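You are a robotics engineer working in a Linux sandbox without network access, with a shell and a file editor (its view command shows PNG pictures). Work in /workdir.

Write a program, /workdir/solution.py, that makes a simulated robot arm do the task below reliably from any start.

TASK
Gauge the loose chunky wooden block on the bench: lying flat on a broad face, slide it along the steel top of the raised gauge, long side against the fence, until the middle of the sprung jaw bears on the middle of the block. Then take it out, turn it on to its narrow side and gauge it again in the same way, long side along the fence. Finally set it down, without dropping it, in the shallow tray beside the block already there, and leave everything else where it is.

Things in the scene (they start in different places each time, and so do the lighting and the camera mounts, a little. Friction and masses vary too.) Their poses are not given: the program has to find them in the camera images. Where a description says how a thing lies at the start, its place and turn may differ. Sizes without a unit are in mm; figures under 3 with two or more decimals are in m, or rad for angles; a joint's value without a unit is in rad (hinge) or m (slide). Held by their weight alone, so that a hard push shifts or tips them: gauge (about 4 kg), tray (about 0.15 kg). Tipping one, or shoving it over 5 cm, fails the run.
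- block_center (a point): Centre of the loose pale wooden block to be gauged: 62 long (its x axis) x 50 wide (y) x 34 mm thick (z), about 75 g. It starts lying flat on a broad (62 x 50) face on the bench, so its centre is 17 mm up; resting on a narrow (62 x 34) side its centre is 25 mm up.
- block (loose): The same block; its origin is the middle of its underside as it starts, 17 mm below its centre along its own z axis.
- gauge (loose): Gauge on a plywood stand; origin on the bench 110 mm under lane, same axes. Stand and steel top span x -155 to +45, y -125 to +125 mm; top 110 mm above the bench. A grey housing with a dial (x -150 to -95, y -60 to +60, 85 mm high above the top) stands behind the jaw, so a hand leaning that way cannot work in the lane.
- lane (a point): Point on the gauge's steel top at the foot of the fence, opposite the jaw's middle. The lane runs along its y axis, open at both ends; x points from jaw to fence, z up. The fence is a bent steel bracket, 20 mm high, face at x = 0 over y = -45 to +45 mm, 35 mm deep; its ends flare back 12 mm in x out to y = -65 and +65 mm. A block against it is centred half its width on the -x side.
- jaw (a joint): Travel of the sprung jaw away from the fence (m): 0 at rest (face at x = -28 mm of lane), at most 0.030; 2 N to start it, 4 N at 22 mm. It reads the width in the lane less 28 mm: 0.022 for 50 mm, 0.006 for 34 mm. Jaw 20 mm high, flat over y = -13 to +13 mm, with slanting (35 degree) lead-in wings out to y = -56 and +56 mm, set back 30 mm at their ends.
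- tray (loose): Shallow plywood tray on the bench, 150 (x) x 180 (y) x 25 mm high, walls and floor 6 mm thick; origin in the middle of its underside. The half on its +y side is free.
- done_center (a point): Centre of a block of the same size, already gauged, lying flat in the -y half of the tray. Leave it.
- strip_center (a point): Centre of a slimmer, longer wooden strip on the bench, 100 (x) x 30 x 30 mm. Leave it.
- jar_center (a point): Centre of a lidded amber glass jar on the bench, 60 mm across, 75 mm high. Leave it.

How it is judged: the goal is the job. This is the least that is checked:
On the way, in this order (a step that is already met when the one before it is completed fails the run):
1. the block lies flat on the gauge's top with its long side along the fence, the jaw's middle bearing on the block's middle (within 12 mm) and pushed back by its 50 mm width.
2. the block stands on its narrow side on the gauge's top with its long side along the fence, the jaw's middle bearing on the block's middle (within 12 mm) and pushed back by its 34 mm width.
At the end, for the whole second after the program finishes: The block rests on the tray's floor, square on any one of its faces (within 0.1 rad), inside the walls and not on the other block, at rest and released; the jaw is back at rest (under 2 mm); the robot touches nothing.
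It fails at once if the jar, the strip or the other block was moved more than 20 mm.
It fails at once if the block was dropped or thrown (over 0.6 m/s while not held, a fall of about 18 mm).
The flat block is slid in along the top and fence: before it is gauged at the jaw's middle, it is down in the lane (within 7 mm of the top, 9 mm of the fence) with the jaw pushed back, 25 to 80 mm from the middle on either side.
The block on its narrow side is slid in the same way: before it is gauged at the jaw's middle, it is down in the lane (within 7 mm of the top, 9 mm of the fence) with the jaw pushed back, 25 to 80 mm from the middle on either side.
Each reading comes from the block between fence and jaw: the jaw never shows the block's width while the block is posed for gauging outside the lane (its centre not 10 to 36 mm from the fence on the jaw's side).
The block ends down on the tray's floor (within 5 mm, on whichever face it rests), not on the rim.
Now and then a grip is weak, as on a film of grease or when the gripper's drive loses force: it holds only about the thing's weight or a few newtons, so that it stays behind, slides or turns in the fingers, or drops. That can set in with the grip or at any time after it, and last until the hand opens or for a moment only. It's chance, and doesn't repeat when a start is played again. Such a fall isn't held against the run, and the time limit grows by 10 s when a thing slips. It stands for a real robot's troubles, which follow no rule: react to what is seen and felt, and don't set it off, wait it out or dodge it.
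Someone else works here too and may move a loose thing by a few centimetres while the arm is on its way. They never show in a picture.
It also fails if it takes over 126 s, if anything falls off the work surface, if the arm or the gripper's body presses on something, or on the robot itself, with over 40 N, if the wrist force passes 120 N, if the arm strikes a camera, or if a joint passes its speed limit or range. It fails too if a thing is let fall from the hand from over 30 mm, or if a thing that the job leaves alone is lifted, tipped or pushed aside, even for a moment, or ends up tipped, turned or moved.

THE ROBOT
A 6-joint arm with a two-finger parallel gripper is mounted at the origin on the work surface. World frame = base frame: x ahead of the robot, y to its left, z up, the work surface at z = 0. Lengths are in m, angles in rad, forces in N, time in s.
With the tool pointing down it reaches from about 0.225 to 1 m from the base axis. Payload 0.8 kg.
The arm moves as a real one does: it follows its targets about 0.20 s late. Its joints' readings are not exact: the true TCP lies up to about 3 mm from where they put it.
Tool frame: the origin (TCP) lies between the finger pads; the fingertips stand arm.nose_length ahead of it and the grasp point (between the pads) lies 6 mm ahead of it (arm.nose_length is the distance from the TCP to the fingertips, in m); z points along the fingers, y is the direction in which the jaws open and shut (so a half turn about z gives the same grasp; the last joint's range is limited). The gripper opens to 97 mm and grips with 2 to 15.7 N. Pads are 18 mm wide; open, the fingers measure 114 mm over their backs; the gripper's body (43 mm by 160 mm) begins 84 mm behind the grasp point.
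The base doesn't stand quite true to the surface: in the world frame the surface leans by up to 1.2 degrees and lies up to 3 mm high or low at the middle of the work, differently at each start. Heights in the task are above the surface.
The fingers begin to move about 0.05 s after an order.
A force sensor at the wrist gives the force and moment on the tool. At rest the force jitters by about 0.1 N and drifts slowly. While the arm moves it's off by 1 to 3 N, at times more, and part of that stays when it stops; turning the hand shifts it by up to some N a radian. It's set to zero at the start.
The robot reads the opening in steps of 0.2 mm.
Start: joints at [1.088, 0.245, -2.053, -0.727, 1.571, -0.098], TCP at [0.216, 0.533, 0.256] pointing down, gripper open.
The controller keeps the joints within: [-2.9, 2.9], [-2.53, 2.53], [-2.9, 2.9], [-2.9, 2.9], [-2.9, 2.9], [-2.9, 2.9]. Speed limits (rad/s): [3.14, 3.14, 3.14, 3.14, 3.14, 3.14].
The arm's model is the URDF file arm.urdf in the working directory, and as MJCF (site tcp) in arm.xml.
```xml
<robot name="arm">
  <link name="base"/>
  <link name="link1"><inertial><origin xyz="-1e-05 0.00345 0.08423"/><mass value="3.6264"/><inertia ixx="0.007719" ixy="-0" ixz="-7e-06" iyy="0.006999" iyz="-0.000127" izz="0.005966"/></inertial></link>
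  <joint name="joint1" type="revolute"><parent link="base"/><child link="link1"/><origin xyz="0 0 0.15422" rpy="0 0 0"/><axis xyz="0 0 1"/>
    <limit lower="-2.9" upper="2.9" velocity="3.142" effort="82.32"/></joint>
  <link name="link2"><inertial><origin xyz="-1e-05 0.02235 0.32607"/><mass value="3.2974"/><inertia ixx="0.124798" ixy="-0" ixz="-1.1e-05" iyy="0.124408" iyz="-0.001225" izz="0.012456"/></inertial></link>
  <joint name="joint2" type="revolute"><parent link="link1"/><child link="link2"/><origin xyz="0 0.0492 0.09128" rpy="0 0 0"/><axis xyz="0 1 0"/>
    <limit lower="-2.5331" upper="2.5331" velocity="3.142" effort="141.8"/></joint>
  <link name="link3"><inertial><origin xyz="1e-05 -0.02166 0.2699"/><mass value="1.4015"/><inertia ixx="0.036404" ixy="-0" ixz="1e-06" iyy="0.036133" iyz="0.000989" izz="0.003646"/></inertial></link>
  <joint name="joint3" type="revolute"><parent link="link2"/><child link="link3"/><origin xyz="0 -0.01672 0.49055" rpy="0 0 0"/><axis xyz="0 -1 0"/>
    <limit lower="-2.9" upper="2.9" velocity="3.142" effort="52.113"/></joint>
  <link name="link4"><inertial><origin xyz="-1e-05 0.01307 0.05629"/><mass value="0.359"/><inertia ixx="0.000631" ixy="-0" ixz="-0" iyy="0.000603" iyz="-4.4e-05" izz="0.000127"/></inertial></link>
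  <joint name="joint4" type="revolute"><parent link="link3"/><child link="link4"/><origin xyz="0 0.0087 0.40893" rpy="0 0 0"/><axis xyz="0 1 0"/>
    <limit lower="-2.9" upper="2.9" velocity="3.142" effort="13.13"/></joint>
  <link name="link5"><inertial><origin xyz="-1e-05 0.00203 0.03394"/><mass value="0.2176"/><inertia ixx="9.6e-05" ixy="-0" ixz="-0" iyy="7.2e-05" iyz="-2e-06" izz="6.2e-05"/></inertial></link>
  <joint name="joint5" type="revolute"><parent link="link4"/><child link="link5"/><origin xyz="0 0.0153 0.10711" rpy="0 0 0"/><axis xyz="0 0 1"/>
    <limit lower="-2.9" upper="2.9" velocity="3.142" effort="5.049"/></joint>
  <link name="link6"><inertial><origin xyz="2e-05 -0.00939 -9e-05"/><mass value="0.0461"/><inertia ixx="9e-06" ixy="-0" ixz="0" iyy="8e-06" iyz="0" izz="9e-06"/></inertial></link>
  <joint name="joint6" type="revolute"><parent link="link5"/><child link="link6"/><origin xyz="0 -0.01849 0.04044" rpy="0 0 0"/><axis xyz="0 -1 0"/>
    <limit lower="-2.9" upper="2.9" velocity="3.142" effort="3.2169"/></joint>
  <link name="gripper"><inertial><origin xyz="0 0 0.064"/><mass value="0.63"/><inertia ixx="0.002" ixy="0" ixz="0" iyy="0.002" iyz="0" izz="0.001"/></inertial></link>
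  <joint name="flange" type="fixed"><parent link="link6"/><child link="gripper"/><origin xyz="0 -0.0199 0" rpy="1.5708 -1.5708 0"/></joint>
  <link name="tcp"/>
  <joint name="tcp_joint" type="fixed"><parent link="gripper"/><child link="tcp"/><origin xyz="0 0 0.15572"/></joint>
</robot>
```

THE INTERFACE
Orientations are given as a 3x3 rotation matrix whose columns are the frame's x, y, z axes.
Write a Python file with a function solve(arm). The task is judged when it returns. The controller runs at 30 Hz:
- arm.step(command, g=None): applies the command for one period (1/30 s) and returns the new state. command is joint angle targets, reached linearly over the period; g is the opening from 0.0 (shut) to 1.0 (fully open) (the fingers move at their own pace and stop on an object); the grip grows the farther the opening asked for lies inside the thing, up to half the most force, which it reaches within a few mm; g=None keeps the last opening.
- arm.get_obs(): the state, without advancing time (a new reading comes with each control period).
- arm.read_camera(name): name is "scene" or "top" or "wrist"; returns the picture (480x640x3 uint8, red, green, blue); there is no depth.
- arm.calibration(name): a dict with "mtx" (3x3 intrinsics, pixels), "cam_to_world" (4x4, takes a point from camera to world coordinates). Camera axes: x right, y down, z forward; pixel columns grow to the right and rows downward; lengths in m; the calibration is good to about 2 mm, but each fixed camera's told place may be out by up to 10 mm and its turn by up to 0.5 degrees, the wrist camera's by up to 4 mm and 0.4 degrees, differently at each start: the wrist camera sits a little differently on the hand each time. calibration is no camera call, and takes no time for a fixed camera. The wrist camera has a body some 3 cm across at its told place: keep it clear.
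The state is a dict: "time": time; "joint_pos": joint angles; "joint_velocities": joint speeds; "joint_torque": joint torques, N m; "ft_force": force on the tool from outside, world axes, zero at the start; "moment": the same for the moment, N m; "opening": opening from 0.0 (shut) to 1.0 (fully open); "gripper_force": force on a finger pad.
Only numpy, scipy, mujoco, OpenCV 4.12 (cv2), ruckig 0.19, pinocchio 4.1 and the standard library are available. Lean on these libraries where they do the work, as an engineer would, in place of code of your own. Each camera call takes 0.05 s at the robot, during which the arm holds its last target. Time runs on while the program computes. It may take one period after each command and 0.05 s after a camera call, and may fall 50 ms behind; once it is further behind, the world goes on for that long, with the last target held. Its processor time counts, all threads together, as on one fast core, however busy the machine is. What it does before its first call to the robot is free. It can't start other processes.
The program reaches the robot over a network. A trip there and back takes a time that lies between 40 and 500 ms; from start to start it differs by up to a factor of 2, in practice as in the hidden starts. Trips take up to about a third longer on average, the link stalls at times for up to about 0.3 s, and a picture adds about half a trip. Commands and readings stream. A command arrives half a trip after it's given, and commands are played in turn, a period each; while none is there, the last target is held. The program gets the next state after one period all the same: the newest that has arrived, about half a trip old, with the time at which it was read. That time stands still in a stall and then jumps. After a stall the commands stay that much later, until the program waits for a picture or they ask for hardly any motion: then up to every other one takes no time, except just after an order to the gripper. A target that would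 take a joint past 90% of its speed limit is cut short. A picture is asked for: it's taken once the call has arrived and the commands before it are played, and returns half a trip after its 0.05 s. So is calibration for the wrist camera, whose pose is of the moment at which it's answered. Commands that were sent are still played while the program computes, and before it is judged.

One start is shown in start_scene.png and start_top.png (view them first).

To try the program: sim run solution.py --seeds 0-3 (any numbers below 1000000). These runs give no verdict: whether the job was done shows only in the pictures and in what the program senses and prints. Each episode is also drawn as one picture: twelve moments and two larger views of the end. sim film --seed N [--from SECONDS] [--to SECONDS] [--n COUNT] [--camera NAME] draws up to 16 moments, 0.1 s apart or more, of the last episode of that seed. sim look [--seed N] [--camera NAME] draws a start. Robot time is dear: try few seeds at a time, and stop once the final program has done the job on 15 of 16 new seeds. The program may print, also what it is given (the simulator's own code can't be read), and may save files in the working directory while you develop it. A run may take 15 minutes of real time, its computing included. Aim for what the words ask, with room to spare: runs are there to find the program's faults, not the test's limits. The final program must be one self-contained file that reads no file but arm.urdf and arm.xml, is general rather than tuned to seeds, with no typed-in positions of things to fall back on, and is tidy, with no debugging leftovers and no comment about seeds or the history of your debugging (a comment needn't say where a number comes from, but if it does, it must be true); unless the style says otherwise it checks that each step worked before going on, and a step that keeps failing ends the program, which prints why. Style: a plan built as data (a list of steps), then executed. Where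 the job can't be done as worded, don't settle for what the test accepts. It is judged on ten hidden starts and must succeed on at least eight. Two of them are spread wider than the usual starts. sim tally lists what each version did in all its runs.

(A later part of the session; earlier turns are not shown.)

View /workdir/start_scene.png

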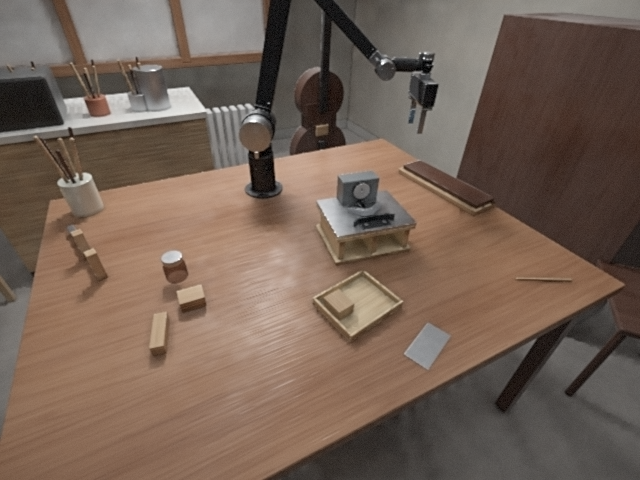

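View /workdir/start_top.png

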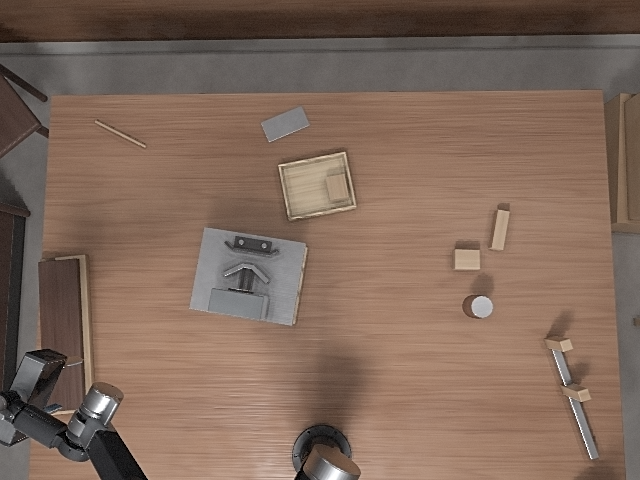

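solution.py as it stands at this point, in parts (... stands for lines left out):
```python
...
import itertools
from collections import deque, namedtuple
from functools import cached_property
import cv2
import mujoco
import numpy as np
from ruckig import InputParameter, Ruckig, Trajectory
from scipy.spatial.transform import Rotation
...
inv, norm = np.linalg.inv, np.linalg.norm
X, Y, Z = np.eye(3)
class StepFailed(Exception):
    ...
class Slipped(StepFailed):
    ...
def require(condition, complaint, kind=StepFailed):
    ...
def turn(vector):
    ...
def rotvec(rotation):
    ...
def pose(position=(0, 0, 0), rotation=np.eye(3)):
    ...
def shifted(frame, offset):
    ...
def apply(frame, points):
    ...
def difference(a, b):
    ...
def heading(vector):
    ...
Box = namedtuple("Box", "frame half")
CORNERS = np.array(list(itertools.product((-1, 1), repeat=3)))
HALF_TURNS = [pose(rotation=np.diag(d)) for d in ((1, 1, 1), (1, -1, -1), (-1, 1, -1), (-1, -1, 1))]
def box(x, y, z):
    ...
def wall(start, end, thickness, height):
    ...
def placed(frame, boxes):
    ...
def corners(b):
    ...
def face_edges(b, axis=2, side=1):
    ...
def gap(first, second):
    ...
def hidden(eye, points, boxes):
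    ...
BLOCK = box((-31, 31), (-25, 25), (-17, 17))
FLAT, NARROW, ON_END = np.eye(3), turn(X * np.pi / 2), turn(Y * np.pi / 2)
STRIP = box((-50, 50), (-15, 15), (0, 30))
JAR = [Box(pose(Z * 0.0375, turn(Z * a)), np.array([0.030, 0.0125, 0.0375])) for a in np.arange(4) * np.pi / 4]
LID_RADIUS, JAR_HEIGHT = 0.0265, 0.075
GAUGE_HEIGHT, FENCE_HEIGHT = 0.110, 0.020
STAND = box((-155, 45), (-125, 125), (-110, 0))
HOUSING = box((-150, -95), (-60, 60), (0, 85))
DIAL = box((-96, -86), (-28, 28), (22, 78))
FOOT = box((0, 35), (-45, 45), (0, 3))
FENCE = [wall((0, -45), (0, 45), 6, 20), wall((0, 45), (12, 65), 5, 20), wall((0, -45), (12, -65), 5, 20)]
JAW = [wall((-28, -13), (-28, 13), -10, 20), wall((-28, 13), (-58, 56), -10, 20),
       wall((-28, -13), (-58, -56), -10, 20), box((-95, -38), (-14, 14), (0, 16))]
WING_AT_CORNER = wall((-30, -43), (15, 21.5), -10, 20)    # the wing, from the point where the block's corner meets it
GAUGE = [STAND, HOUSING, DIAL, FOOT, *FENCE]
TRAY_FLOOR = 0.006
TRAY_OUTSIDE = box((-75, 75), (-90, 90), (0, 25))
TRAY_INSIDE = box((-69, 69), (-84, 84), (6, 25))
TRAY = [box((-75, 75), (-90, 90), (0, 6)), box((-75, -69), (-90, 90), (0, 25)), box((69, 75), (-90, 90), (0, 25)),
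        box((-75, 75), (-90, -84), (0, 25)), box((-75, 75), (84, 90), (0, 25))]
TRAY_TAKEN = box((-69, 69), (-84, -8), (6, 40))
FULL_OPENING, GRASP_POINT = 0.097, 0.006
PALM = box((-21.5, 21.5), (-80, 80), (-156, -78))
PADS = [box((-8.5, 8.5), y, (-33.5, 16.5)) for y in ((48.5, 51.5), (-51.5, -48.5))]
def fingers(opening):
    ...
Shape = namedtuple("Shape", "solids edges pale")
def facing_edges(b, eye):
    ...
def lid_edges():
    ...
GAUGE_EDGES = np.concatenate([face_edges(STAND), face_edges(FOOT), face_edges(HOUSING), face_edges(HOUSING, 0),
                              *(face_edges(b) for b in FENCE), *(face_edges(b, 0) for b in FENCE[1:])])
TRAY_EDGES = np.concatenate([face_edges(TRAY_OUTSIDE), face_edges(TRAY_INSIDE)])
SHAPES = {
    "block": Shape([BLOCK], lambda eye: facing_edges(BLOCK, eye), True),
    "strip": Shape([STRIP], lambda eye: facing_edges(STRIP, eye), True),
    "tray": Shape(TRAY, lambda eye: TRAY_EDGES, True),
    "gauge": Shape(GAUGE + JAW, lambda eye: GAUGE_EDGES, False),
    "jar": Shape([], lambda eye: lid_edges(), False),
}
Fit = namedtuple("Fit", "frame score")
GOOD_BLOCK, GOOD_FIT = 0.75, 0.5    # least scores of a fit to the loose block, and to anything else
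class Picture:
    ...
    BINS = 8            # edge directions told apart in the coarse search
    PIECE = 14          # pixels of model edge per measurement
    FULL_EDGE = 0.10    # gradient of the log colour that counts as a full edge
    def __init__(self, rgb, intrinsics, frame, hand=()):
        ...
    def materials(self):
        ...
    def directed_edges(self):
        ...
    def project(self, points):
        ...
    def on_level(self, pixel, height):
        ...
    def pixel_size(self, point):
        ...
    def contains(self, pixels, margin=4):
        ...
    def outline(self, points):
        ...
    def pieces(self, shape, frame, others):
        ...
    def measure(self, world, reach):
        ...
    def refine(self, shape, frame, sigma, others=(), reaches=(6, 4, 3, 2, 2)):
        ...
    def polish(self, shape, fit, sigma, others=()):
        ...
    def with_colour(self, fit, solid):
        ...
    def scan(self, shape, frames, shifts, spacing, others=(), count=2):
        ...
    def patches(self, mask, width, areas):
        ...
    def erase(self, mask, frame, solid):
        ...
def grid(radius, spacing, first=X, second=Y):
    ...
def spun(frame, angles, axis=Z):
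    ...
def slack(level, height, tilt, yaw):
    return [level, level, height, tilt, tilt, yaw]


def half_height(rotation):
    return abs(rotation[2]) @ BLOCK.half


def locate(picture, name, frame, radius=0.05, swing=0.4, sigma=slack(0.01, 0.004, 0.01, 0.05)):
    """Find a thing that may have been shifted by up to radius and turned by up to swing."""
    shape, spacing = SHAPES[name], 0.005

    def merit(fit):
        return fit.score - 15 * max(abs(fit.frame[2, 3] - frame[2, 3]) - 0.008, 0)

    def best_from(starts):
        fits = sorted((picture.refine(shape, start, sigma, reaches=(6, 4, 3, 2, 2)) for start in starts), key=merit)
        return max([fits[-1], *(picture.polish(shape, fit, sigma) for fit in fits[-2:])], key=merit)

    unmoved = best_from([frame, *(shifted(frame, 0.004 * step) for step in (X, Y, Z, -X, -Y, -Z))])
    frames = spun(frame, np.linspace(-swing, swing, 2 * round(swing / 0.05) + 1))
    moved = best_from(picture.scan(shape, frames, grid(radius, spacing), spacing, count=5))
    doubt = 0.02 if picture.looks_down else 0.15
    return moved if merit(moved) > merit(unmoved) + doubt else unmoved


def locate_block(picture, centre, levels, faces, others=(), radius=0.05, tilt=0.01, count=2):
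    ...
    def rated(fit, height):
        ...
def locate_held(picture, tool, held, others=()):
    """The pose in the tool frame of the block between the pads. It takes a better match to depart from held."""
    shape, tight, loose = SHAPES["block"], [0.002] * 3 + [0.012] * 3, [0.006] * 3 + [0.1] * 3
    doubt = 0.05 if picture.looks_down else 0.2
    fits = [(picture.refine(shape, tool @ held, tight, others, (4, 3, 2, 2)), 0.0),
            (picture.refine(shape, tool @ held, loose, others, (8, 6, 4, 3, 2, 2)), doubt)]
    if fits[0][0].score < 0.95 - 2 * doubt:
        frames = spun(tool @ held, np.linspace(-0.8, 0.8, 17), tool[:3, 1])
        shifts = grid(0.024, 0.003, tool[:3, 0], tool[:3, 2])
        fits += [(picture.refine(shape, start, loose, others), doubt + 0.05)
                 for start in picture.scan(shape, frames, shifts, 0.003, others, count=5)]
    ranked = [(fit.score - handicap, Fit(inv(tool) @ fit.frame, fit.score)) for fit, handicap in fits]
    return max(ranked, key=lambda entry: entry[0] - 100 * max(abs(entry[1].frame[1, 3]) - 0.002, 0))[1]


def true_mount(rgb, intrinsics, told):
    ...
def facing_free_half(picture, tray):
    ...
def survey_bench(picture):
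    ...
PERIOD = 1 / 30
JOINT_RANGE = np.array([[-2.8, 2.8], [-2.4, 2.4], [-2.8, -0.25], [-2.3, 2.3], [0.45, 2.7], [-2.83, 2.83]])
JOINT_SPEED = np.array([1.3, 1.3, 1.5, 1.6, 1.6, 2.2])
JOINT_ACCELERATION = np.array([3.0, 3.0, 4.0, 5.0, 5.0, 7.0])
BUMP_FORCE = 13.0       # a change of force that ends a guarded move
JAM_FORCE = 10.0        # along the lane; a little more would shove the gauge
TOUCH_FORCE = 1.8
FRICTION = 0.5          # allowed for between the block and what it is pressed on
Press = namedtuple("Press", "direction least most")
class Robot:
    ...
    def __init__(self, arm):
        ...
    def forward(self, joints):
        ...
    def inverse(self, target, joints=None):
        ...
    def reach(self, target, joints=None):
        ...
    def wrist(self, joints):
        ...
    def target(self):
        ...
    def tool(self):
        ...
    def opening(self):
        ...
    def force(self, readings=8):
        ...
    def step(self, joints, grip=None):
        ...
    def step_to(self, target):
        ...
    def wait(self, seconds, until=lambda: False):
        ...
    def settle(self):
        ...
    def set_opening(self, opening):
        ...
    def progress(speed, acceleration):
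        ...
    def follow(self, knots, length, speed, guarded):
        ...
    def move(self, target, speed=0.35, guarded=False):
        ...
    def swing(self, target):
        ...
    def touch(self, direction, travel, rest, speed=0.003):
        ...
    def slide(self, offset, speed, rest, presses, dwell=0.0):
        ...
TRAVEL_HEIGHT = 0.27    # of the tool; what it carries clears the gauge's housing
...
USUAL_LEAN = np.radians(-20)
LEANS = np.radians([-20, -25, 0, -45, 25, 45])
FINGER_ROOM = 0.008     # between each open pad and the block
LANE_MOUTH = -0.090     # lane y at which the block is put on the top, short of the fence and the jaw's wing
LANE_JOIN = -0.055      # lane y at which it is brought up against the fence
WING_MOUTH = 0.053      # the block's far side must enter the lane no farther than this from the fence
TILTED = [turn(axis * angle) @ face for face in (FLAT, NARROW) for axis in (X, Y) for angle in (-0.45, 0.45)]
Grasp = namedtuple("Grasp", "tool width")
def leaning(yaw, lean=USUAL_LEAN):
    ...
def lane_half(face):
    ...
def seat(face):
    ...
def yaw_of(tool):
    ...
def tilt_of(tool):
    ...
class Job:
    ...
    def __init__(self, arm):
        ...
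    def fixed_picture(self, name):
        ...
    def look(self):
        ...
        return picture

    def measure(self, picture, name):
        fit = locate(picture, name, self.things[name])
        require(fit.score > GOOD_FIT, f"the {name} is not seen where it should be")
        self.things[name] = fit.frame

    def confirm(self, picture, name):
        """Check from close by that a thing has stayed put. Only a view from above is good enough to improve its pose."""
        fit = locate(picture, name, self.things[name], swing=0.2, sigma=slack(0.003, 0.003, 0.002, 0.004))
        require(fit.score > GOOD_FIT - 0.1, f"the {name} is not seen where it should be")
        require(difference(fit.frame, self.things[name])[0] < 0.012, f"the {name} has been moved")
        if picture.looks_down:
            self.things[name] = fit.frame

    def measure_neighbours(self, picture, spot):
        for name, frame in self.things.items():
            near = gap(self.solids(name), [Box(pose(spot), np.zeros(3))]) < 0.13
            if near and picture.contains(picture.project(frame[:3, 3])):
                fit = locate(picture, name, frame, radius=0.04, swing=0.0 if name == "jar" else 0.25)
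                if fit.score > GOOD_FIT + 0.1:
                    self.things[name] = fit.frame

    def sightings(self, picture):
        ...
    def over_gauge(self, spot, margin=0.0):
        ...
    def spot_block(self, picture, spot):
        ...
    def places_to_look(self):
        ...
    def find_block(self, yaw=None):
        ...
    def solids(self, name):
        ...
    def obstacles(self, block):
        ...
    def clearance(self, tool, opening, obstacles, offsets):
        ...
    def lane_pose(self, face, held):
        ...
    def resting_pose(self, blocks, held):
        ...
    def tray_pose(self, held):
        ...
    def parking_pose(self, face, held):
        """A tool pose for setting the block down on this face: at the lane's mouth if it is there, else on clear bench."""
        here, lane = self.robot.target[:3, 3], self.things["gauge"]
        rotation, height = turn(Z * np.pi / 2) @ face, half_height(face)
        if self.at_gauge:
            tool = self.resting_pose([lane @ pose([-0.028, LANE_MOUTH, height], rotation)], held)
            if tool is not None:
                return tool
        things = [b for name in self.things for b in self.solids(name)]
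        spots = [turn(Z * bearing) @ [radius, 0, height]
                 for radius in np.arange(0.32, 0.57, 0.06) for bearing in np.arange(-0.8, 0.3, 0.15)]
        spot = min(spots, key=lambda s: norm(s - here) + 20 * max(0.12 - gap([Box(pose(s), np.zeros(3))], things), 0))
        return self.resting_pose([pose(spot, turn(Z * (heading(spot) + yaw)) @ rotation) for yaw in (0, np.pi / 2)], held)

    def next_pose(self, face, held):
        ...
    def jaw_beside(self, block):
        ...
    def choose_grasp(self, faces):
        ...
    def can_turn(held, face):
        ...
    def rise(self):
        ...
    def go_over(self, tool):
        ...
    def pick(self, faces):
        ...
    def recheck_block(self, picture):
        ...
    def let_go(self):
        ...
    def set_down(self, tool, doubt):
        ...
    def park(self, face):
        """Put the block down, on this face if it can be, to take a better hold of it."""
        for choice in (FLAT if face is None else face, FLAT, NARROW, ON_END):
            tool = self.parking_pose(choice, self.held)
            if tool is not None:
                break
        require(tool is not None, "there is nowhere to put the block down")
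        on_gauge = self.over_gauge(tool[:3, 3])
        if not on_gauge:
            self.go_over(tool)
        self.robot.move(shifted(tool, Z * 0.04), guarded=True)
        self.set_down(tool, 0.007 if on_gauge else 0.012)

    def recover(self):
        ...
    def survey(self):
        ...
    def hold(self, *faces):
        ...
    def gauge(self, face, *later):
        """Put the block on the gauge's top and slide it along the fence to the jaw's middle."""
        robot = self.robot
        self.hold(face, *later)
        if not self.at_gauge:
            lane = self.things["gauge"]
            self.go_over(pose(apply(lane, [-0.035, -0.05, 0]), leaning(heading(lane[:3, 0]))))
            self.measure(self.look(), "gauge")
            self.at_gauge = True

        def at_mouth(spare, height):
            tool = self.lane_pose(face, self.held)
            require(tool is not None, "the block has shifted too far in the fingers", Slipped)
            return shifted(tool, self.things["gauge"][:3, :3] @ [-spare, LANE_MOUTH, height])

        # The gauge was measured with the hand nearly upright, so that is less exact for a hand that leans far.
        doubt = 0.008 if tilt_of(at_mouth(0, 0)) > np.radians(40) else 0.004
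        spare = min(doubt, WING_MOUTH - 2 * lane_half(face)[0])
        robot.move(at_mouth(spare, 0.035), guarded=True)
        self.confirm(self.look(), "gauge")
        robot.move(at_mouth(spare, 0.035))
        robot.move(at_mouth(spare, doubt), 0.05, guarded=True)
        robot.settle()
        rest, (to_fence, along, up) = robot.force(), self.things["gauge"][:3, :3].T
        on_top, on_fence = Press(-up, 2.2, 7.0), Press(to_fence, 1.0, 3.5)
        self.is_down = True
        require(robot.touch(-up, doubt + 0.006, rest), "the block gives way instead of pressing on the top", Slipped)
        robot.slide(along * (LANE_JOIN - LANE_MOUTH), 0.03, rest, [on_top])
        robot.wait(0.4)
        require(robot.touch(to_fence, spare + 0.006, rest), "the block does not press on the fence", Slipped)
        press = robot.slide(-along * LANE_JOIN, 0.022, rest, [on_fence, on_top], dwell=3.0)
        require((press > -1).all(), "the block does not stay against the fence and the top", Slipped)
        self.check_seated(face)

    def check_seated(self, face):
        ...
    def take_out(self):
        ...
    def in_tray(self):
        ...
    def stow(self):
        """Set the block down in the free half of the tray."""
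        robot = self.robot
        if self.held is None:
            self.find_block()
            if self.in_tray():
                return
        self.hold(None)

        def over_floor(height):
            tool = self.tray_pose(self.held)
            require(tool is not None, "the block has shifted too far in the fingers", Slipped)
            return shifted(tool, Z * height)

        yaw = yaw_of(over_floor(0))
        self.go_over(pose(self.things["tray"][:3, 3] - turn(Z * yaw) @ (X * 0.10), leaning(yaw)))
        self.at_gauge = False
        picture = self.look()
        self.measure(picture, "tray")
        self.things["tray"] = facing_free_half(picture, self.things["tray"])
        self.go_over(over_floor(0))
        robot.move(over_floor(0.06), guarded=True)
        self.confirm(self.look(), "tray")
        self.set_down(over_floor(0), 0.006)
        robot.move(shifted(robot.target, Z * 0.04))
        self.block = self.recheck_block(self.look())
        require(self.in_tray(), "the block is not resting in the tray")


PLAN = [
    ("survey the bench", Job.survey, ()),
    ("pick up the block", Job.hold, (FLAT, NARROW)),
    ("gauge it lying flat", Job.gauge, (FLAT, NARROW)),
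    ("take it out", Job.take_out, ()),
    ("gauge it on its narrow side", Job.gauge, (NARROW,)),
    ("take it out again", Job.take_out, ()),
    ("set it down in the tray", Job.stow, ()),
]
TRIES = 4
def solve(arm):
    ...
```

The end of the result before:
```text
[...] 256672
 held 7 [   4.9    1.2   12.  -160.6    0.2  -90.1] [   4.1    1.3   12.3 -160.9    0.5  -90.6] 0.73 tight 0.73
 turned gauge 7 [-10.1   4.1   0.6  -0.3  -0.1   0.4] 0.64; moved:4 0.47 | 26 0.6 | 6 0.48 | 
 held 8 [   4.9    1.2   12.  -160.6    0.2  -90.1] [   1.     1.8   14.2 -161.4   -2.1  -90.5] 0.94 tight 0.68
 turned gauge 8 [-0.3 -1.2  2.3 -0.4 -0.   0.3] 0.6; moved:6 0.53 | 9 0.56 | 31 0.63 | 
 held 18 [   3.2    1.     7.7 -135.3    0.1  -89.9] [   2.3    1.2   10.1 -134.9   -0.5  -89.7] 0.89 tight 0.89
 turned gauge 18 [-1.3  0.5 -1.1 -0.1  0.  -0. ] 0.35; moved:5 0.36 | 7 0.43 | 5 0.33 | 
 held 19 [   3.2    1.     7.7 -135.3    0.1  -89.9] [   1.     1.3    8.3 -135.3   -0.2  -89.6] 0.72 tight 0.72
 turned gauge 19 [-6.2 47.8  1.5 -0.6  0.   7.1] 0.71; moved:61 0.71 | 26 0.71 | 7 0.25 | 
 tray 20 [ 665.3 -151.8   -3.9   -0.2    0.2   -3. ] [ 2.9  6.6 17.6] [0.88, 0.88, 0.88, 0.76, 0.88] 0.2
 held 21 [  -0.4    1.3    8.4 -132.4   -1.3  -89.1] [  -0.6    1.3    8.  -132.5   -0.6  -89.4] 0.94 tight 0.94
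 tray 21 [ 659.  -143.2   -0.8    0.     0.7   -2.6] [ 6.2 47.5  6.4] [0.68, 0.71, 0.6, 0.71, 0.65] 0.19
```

```bash
cd /workdir; python - <<'E'
import pickle,cv2,numpy as np
O=[]
for tag,ns in (('156944',(8,9)),('256672',(7,8)),('249886',(9,10))):
    L=pickle.load(open(f'd/run_{tag}.pkl','rb'));r=[]
    for n in ns:
        I=L['pics'][n][0][250:440,150:440,::-1].astype(float);I=(255*(I/255)**.6).astype(np.uint8);I=cv2.resize(I,None,fx=3,fy=3,interpolation=cv2.INTER_CUBIC)
        for x in range(0,870,50):I[::6,x]=(0,255,0)
        for y in range(0,570,50):I[y,::6]=(0,255,0)
        r.append(I)
    O.append(np.hstack(r))
cv2.imwrite('m.png',np.vstack(O))
E
```

View /workdir/m.png

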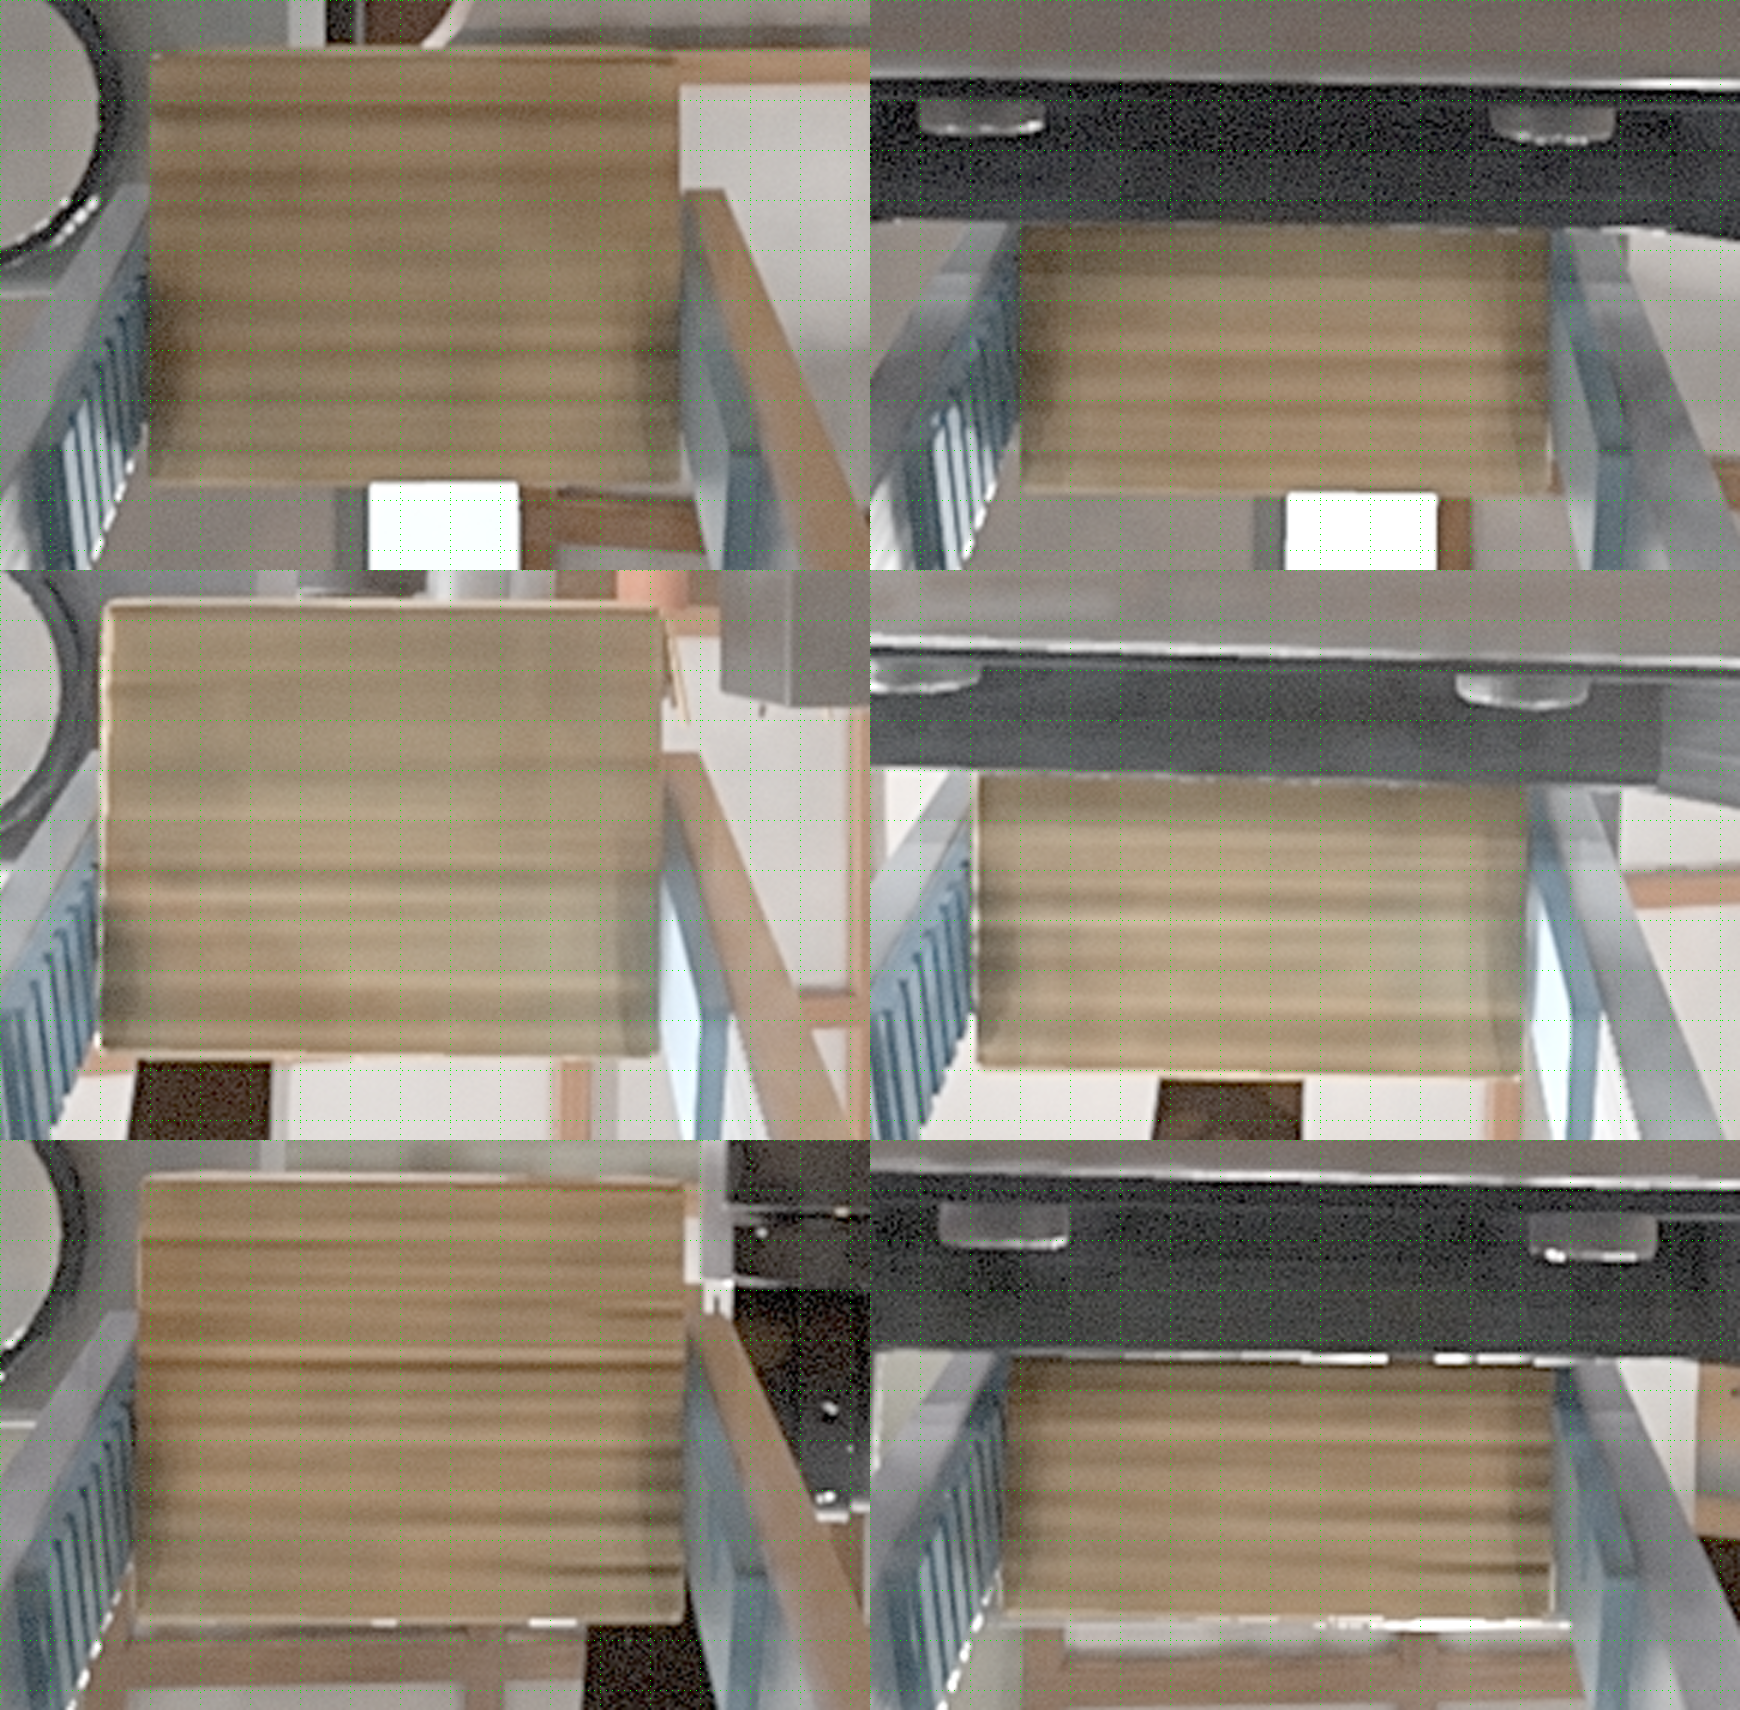

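```bash
cd /workdir; python - <<'E'
exec(open('ed.py').read())
cut("    doubt = 0.05 if picture.looks_down else 0.2","    ranked = ",'''    fits = [(picture.refine(shape, tool @ held, tight, others, (4, 3, 2, 2)), 0.0),
            (picture.refine(shape, tool @ held, tight, others, (10, 8, 6, 4, 3, 2)), 0.03)]
    doubt = 0.05 if picture.looks_down else 0.25
    if max(fit.score for fit, _ in fits) < 1 - 1.5 * doubt:
        frames = spun(tool @ held, np.linspace(-0.8, 0.8, 17), tool[:3, 1])
        shifts = grid(0.024, 0.003, tool[:3, 0], tool[:3, 2])
        fits.append((picture.refine(shape, tool @ held, loose, others, (8, 6, 4, 3, 2, 2)), doubt))
        fits += [(picture.refine(shape, start, loose, others), doubt + 0.05)
                 for start in picture.scan(shape, frames, shifts, 0.003, others, count=5)]
''')
rep("""    doubt = 0.02 if picture.looks_down else 0.15
""","")
rep("sigma=slack(0.01, 0.004, 0.01, 0.05)):\n    \"\"\"Find a thing that may have been shifted by up to radius and turned by up to swing.\"\"\"","sigma=slack(0.01, 0.004, 0.01, 0.05), doubt=0.02):\n    \"\"\"Find a thing that may have been shifted by radius and turned by swing; a move must score better by doubt.\"\"\"")
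cut("    def confirm(","    def measure_neighbours",'''    def confirm(self, picture, name):
        """Check from close by that a thing has stayed put, and return its pose as seen from there."""
        fit = locate(picture, name, self.things[name], swing=0.2, sigma=slack(0.003, 0.002, 0.002, 0.004), doubt=0.12)
        require(fit.score > GOOD_FIT - 0.1, f"the {name} is not seen where it should be")
        require(norm((fit.frame - self.things[name])[:2, 3]) < 0.012, f"the {name} has been moved")
        return fit.frame

''')
cut("        if not self.at_gauge:\n            lane","        def at_mouth",'''        lane = self.things["gauge"]
        view = pose(apply(lane, [-0.035, -0.05, 0.07]), leaning(heading(lane[:3, 0])))
        distance, angle = difference(robot.target, view)
        if distance > 0.05 or angle > 0.2:
            self.go_over(view)
        self.measure(self.look(), "gauge")

''')
rep('''        self.confirm(self.look(), "gauge")
''','''        picture = self.look()
        if picture.looks_down:
            self.things["gauge"] = self.confirm(picture, "gauge")
''')
rep("        if self.at_gauge:\n","        if self.over_gauge(here):\n")
rep('''        on_gauge = self.over_gauge(tool[:3, 3])
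        if not on_gauge:
            self.go_over(tool)
''','''        on_gauge = self.over_gauge(tool[:3, 3])
        if not on_gauge or norm((tool - self.robot.target)[:2, 3]) > 0.05 or tool[:3, 1] @ self.robot.target[:3, 1] < 0.9:
            self.go_over(tool)
''')
import re
s=re.sub(r" *self\.at_gauge = False.*\n","",s);assert 'at_gauge' not in s
rep("self.set_down(over_floor(0), 0.006)","self.set_down(over_floor(0), 0.007)")
save()
E
cat solution.py wrap.py > dev.py; sim run dev.py --seeds 1-4
```

```text
seed 1: stopped at 20.16 s: the program stopped with an error, or used up its computing time (20.16 s, 0.78 s of it while the program computed)
  peaks (forces smoothed over 0.04 s; joint_speed as a share of its limit): {'wrist_N': 9.62, 'joint_speed': 0.3}
  printed:
    Traceback (most recent call last):
      File "/workdir/dev.py", line 1263, in solve
        try:_solve(arm)
            ~~~~~~^^^^^
      File "/workdir/dev.py", line 1194, in solve
        action(job, *arguments)
        ~~~~~~^^^^^^^^^^^^^^^^^
      File "/workdir/dev.py", line 1112, in gauge
        robot.slide(along * (LANE_JOIN - LANE_MOUTH), 0.03, rest, [on_top])
        ~~~~~~~~~~~^^^^^^^^^^^^^^^^^^^^^^^^^^^^^^^^^^^^^^^^^^^^^^^^^^^^^^^^
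      File "/workdir/dev.py", line 1240, in slide
        s=self.target;r=_s(self,o,sp,rest,pr,dwell);note('slide give',pr@(self.target-s)[:3,3]*1000,'press',r);return r
                                                                      ~~^~~~~~~~~~~~~~~~~~~~~~
    ValueError: setting an array element with a sequence. The requested array has an inhomogeneous shape after 2 dimensions. The detected shape was (1, 3) + inhomogeneous part.
    log 073128
      0.0 s  survey the bench: done
     10.1 s  pick up the block: done
seed 2: stopped at 24.84 s: the program stopped with an error, or used up its computing time (24.84 s, 1.11 s of it while the program computed)
  peaks (forces smoothed over 0.04 s; joint_speed as a share of its limit): {'wrist_N': 10.12, 'joint_speed': 0.51}; upsets: ['block was moved 19 mm at 6.5 s']
  printed:
    Traceback (most recent call last):
      File "/workdir/dev.py", line 1263, in solve
        try:_solve(arm)
            ~~~~~~^^^^^
      File "/workdir/dev.py", line 1194, in solve
        action(job, *arguments)
        ~~~~~~^^^^^^^^^^^^^^^^^
      File "/workdir/dev.py", line 1112, in gauge
        robot.slide(along * (LANE_JOIN - LANE_MOUTH), 0.03, rest, [on_top])
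        ~~~~~~~~~~~^^^^^^^^^^^^^^^^^^^^^^^^^^^^^^^^^^^^^^^^^^^^^^^^^^^^^^^^
      File "/workdir/dev.py", line 1240, in slide
        s=self.target;r=_s(self,o,sp,rest,pr,dwell);note('slide give',pr@(self.target-s)[:3,3]*1000,'press',r);return r
                                                                      ~~^~~~~~~~~~~~~~~~~~~~~~
    ValueError: setting an array element with a sequence. The requested array has an inhomogeneous shape after 2 dimensions. The detected shape was (1, 3) + inhomogeneous part.
    log 073582
      0.0 s  survey the bench: done
     12.1 s  pick up the block: done
seed 3: stopped at 21.59 s: the program stopped with an error, or used up its computing time (21.59 s, 0.88 s of it while the program computed)
  peaks (forces smoothed over 0.04 s; joint_speed as a share of its limit): {'wrist_N': 10.84, 'joint_speed': 0.36}; upsets: ['block was moved 25 mm at 3.4 s']
  printed:
    Traceback (most recent call last):
      File "/workdir/dev.py", line 1263, in solve
        try:_solve(arm)
            ~~~~~~^^^^^
      File "/workdir/dev.py", line 1194, in solve
        action(job, *arguments)
        ~~~~~~^^^^^^^^^^^^^^^^^
      File "/workdir/dev.py", line 1112, in gauge
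        robot.slide(along * (LANE_JOIN - LANE_MOUTH), 0.03, rest, [on_top])
        ~~~~~~~~~~~^^^^^^^^^^^^^^^^^^^^^^^^^^^^^^^^^^^^^^^^^^^^^^^^^^^^^^^^
      File "/workdir/dev.py", line 1240, in slide
        s=self.target;r=_s(self,o,sp,rest,pr,dwell);note('slide give',pr@(self.target-s)[:3,3]*1000,'press',r);return r
                                                                      ~~^~~~~~~~~~~~~~~~~~~~~~
    ValueError: setting an array element with a sequence. The requested array has an inhomogeneous shape after 2 dimensions. The detected shape was (1, 3) + inhomogeneous part.
    log 073876
      0.0 s  survey the bench: done
      9.9 s  pick up the block: done
    the block has moved 2 mm and turned 0.09 rad in the fingers
seed 4: stopped at 21.24 s: the program stopped with an error, or used up its computing time (21.24 s, 0.89 s of it while the program computed)
  peaks (forces smoothed over 0.04 s; joint_speed as a share of its limit): {'wrist_N': 8.61, 'joint_speed': 0.31}
  printed:
    Traceback (most recent call last):
      File "/workdir/dev.py", line 1263, in solve
        try:_solve(arm)
            ~~~~~~^^^^^
      File "/workdir/dev.py", line 1194, in solve
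        action(job, *arguments)
        ~~~~~~^^^^^^^^^^^^^^^^^
      File "/workdir/dev.py", line 1112, in gauge
        robot.slide(along * (LANE_JOIN - LANE_MOUTH), 0.03, rest, [on_top])
        ~~~~~~~~~~~^^^^^^^^^^^^^^^^^^^^^^^^^^^^^^^^^^^^^^^^^^^^^^^^^^^^^^^^
      File "/workdir/dev.py", line 1240, in slide
        s=self.target;r=_s(self,o,sp,rest,pr,dwell);note('slide give',pr@(self.target-s)[:3,3]*1000,'press',r);return r
                                                                      ~~^~~~~~~~~~~~~~~~~~~~~~
    ValueError: setting an array element with a sequence. The requested array has an inhomogeneous shape after 2 dimensions. The detected shape was (1, 3) + inhomogeneous part.
    log 163890
      0.0 s  survey the bench: done
     10.7 s  pick up the block: done
seed 1 drawn, picture: /workdir/pics/film_26_1.png
seed 2 drawn, picture: /workdir/pics/film_26_2.png
seed 3 drawn, picture: /workdir/pics/film_26_3.png
seed 4 drawn, picture: /workdir/pics/film_26_4.png
4 run
```

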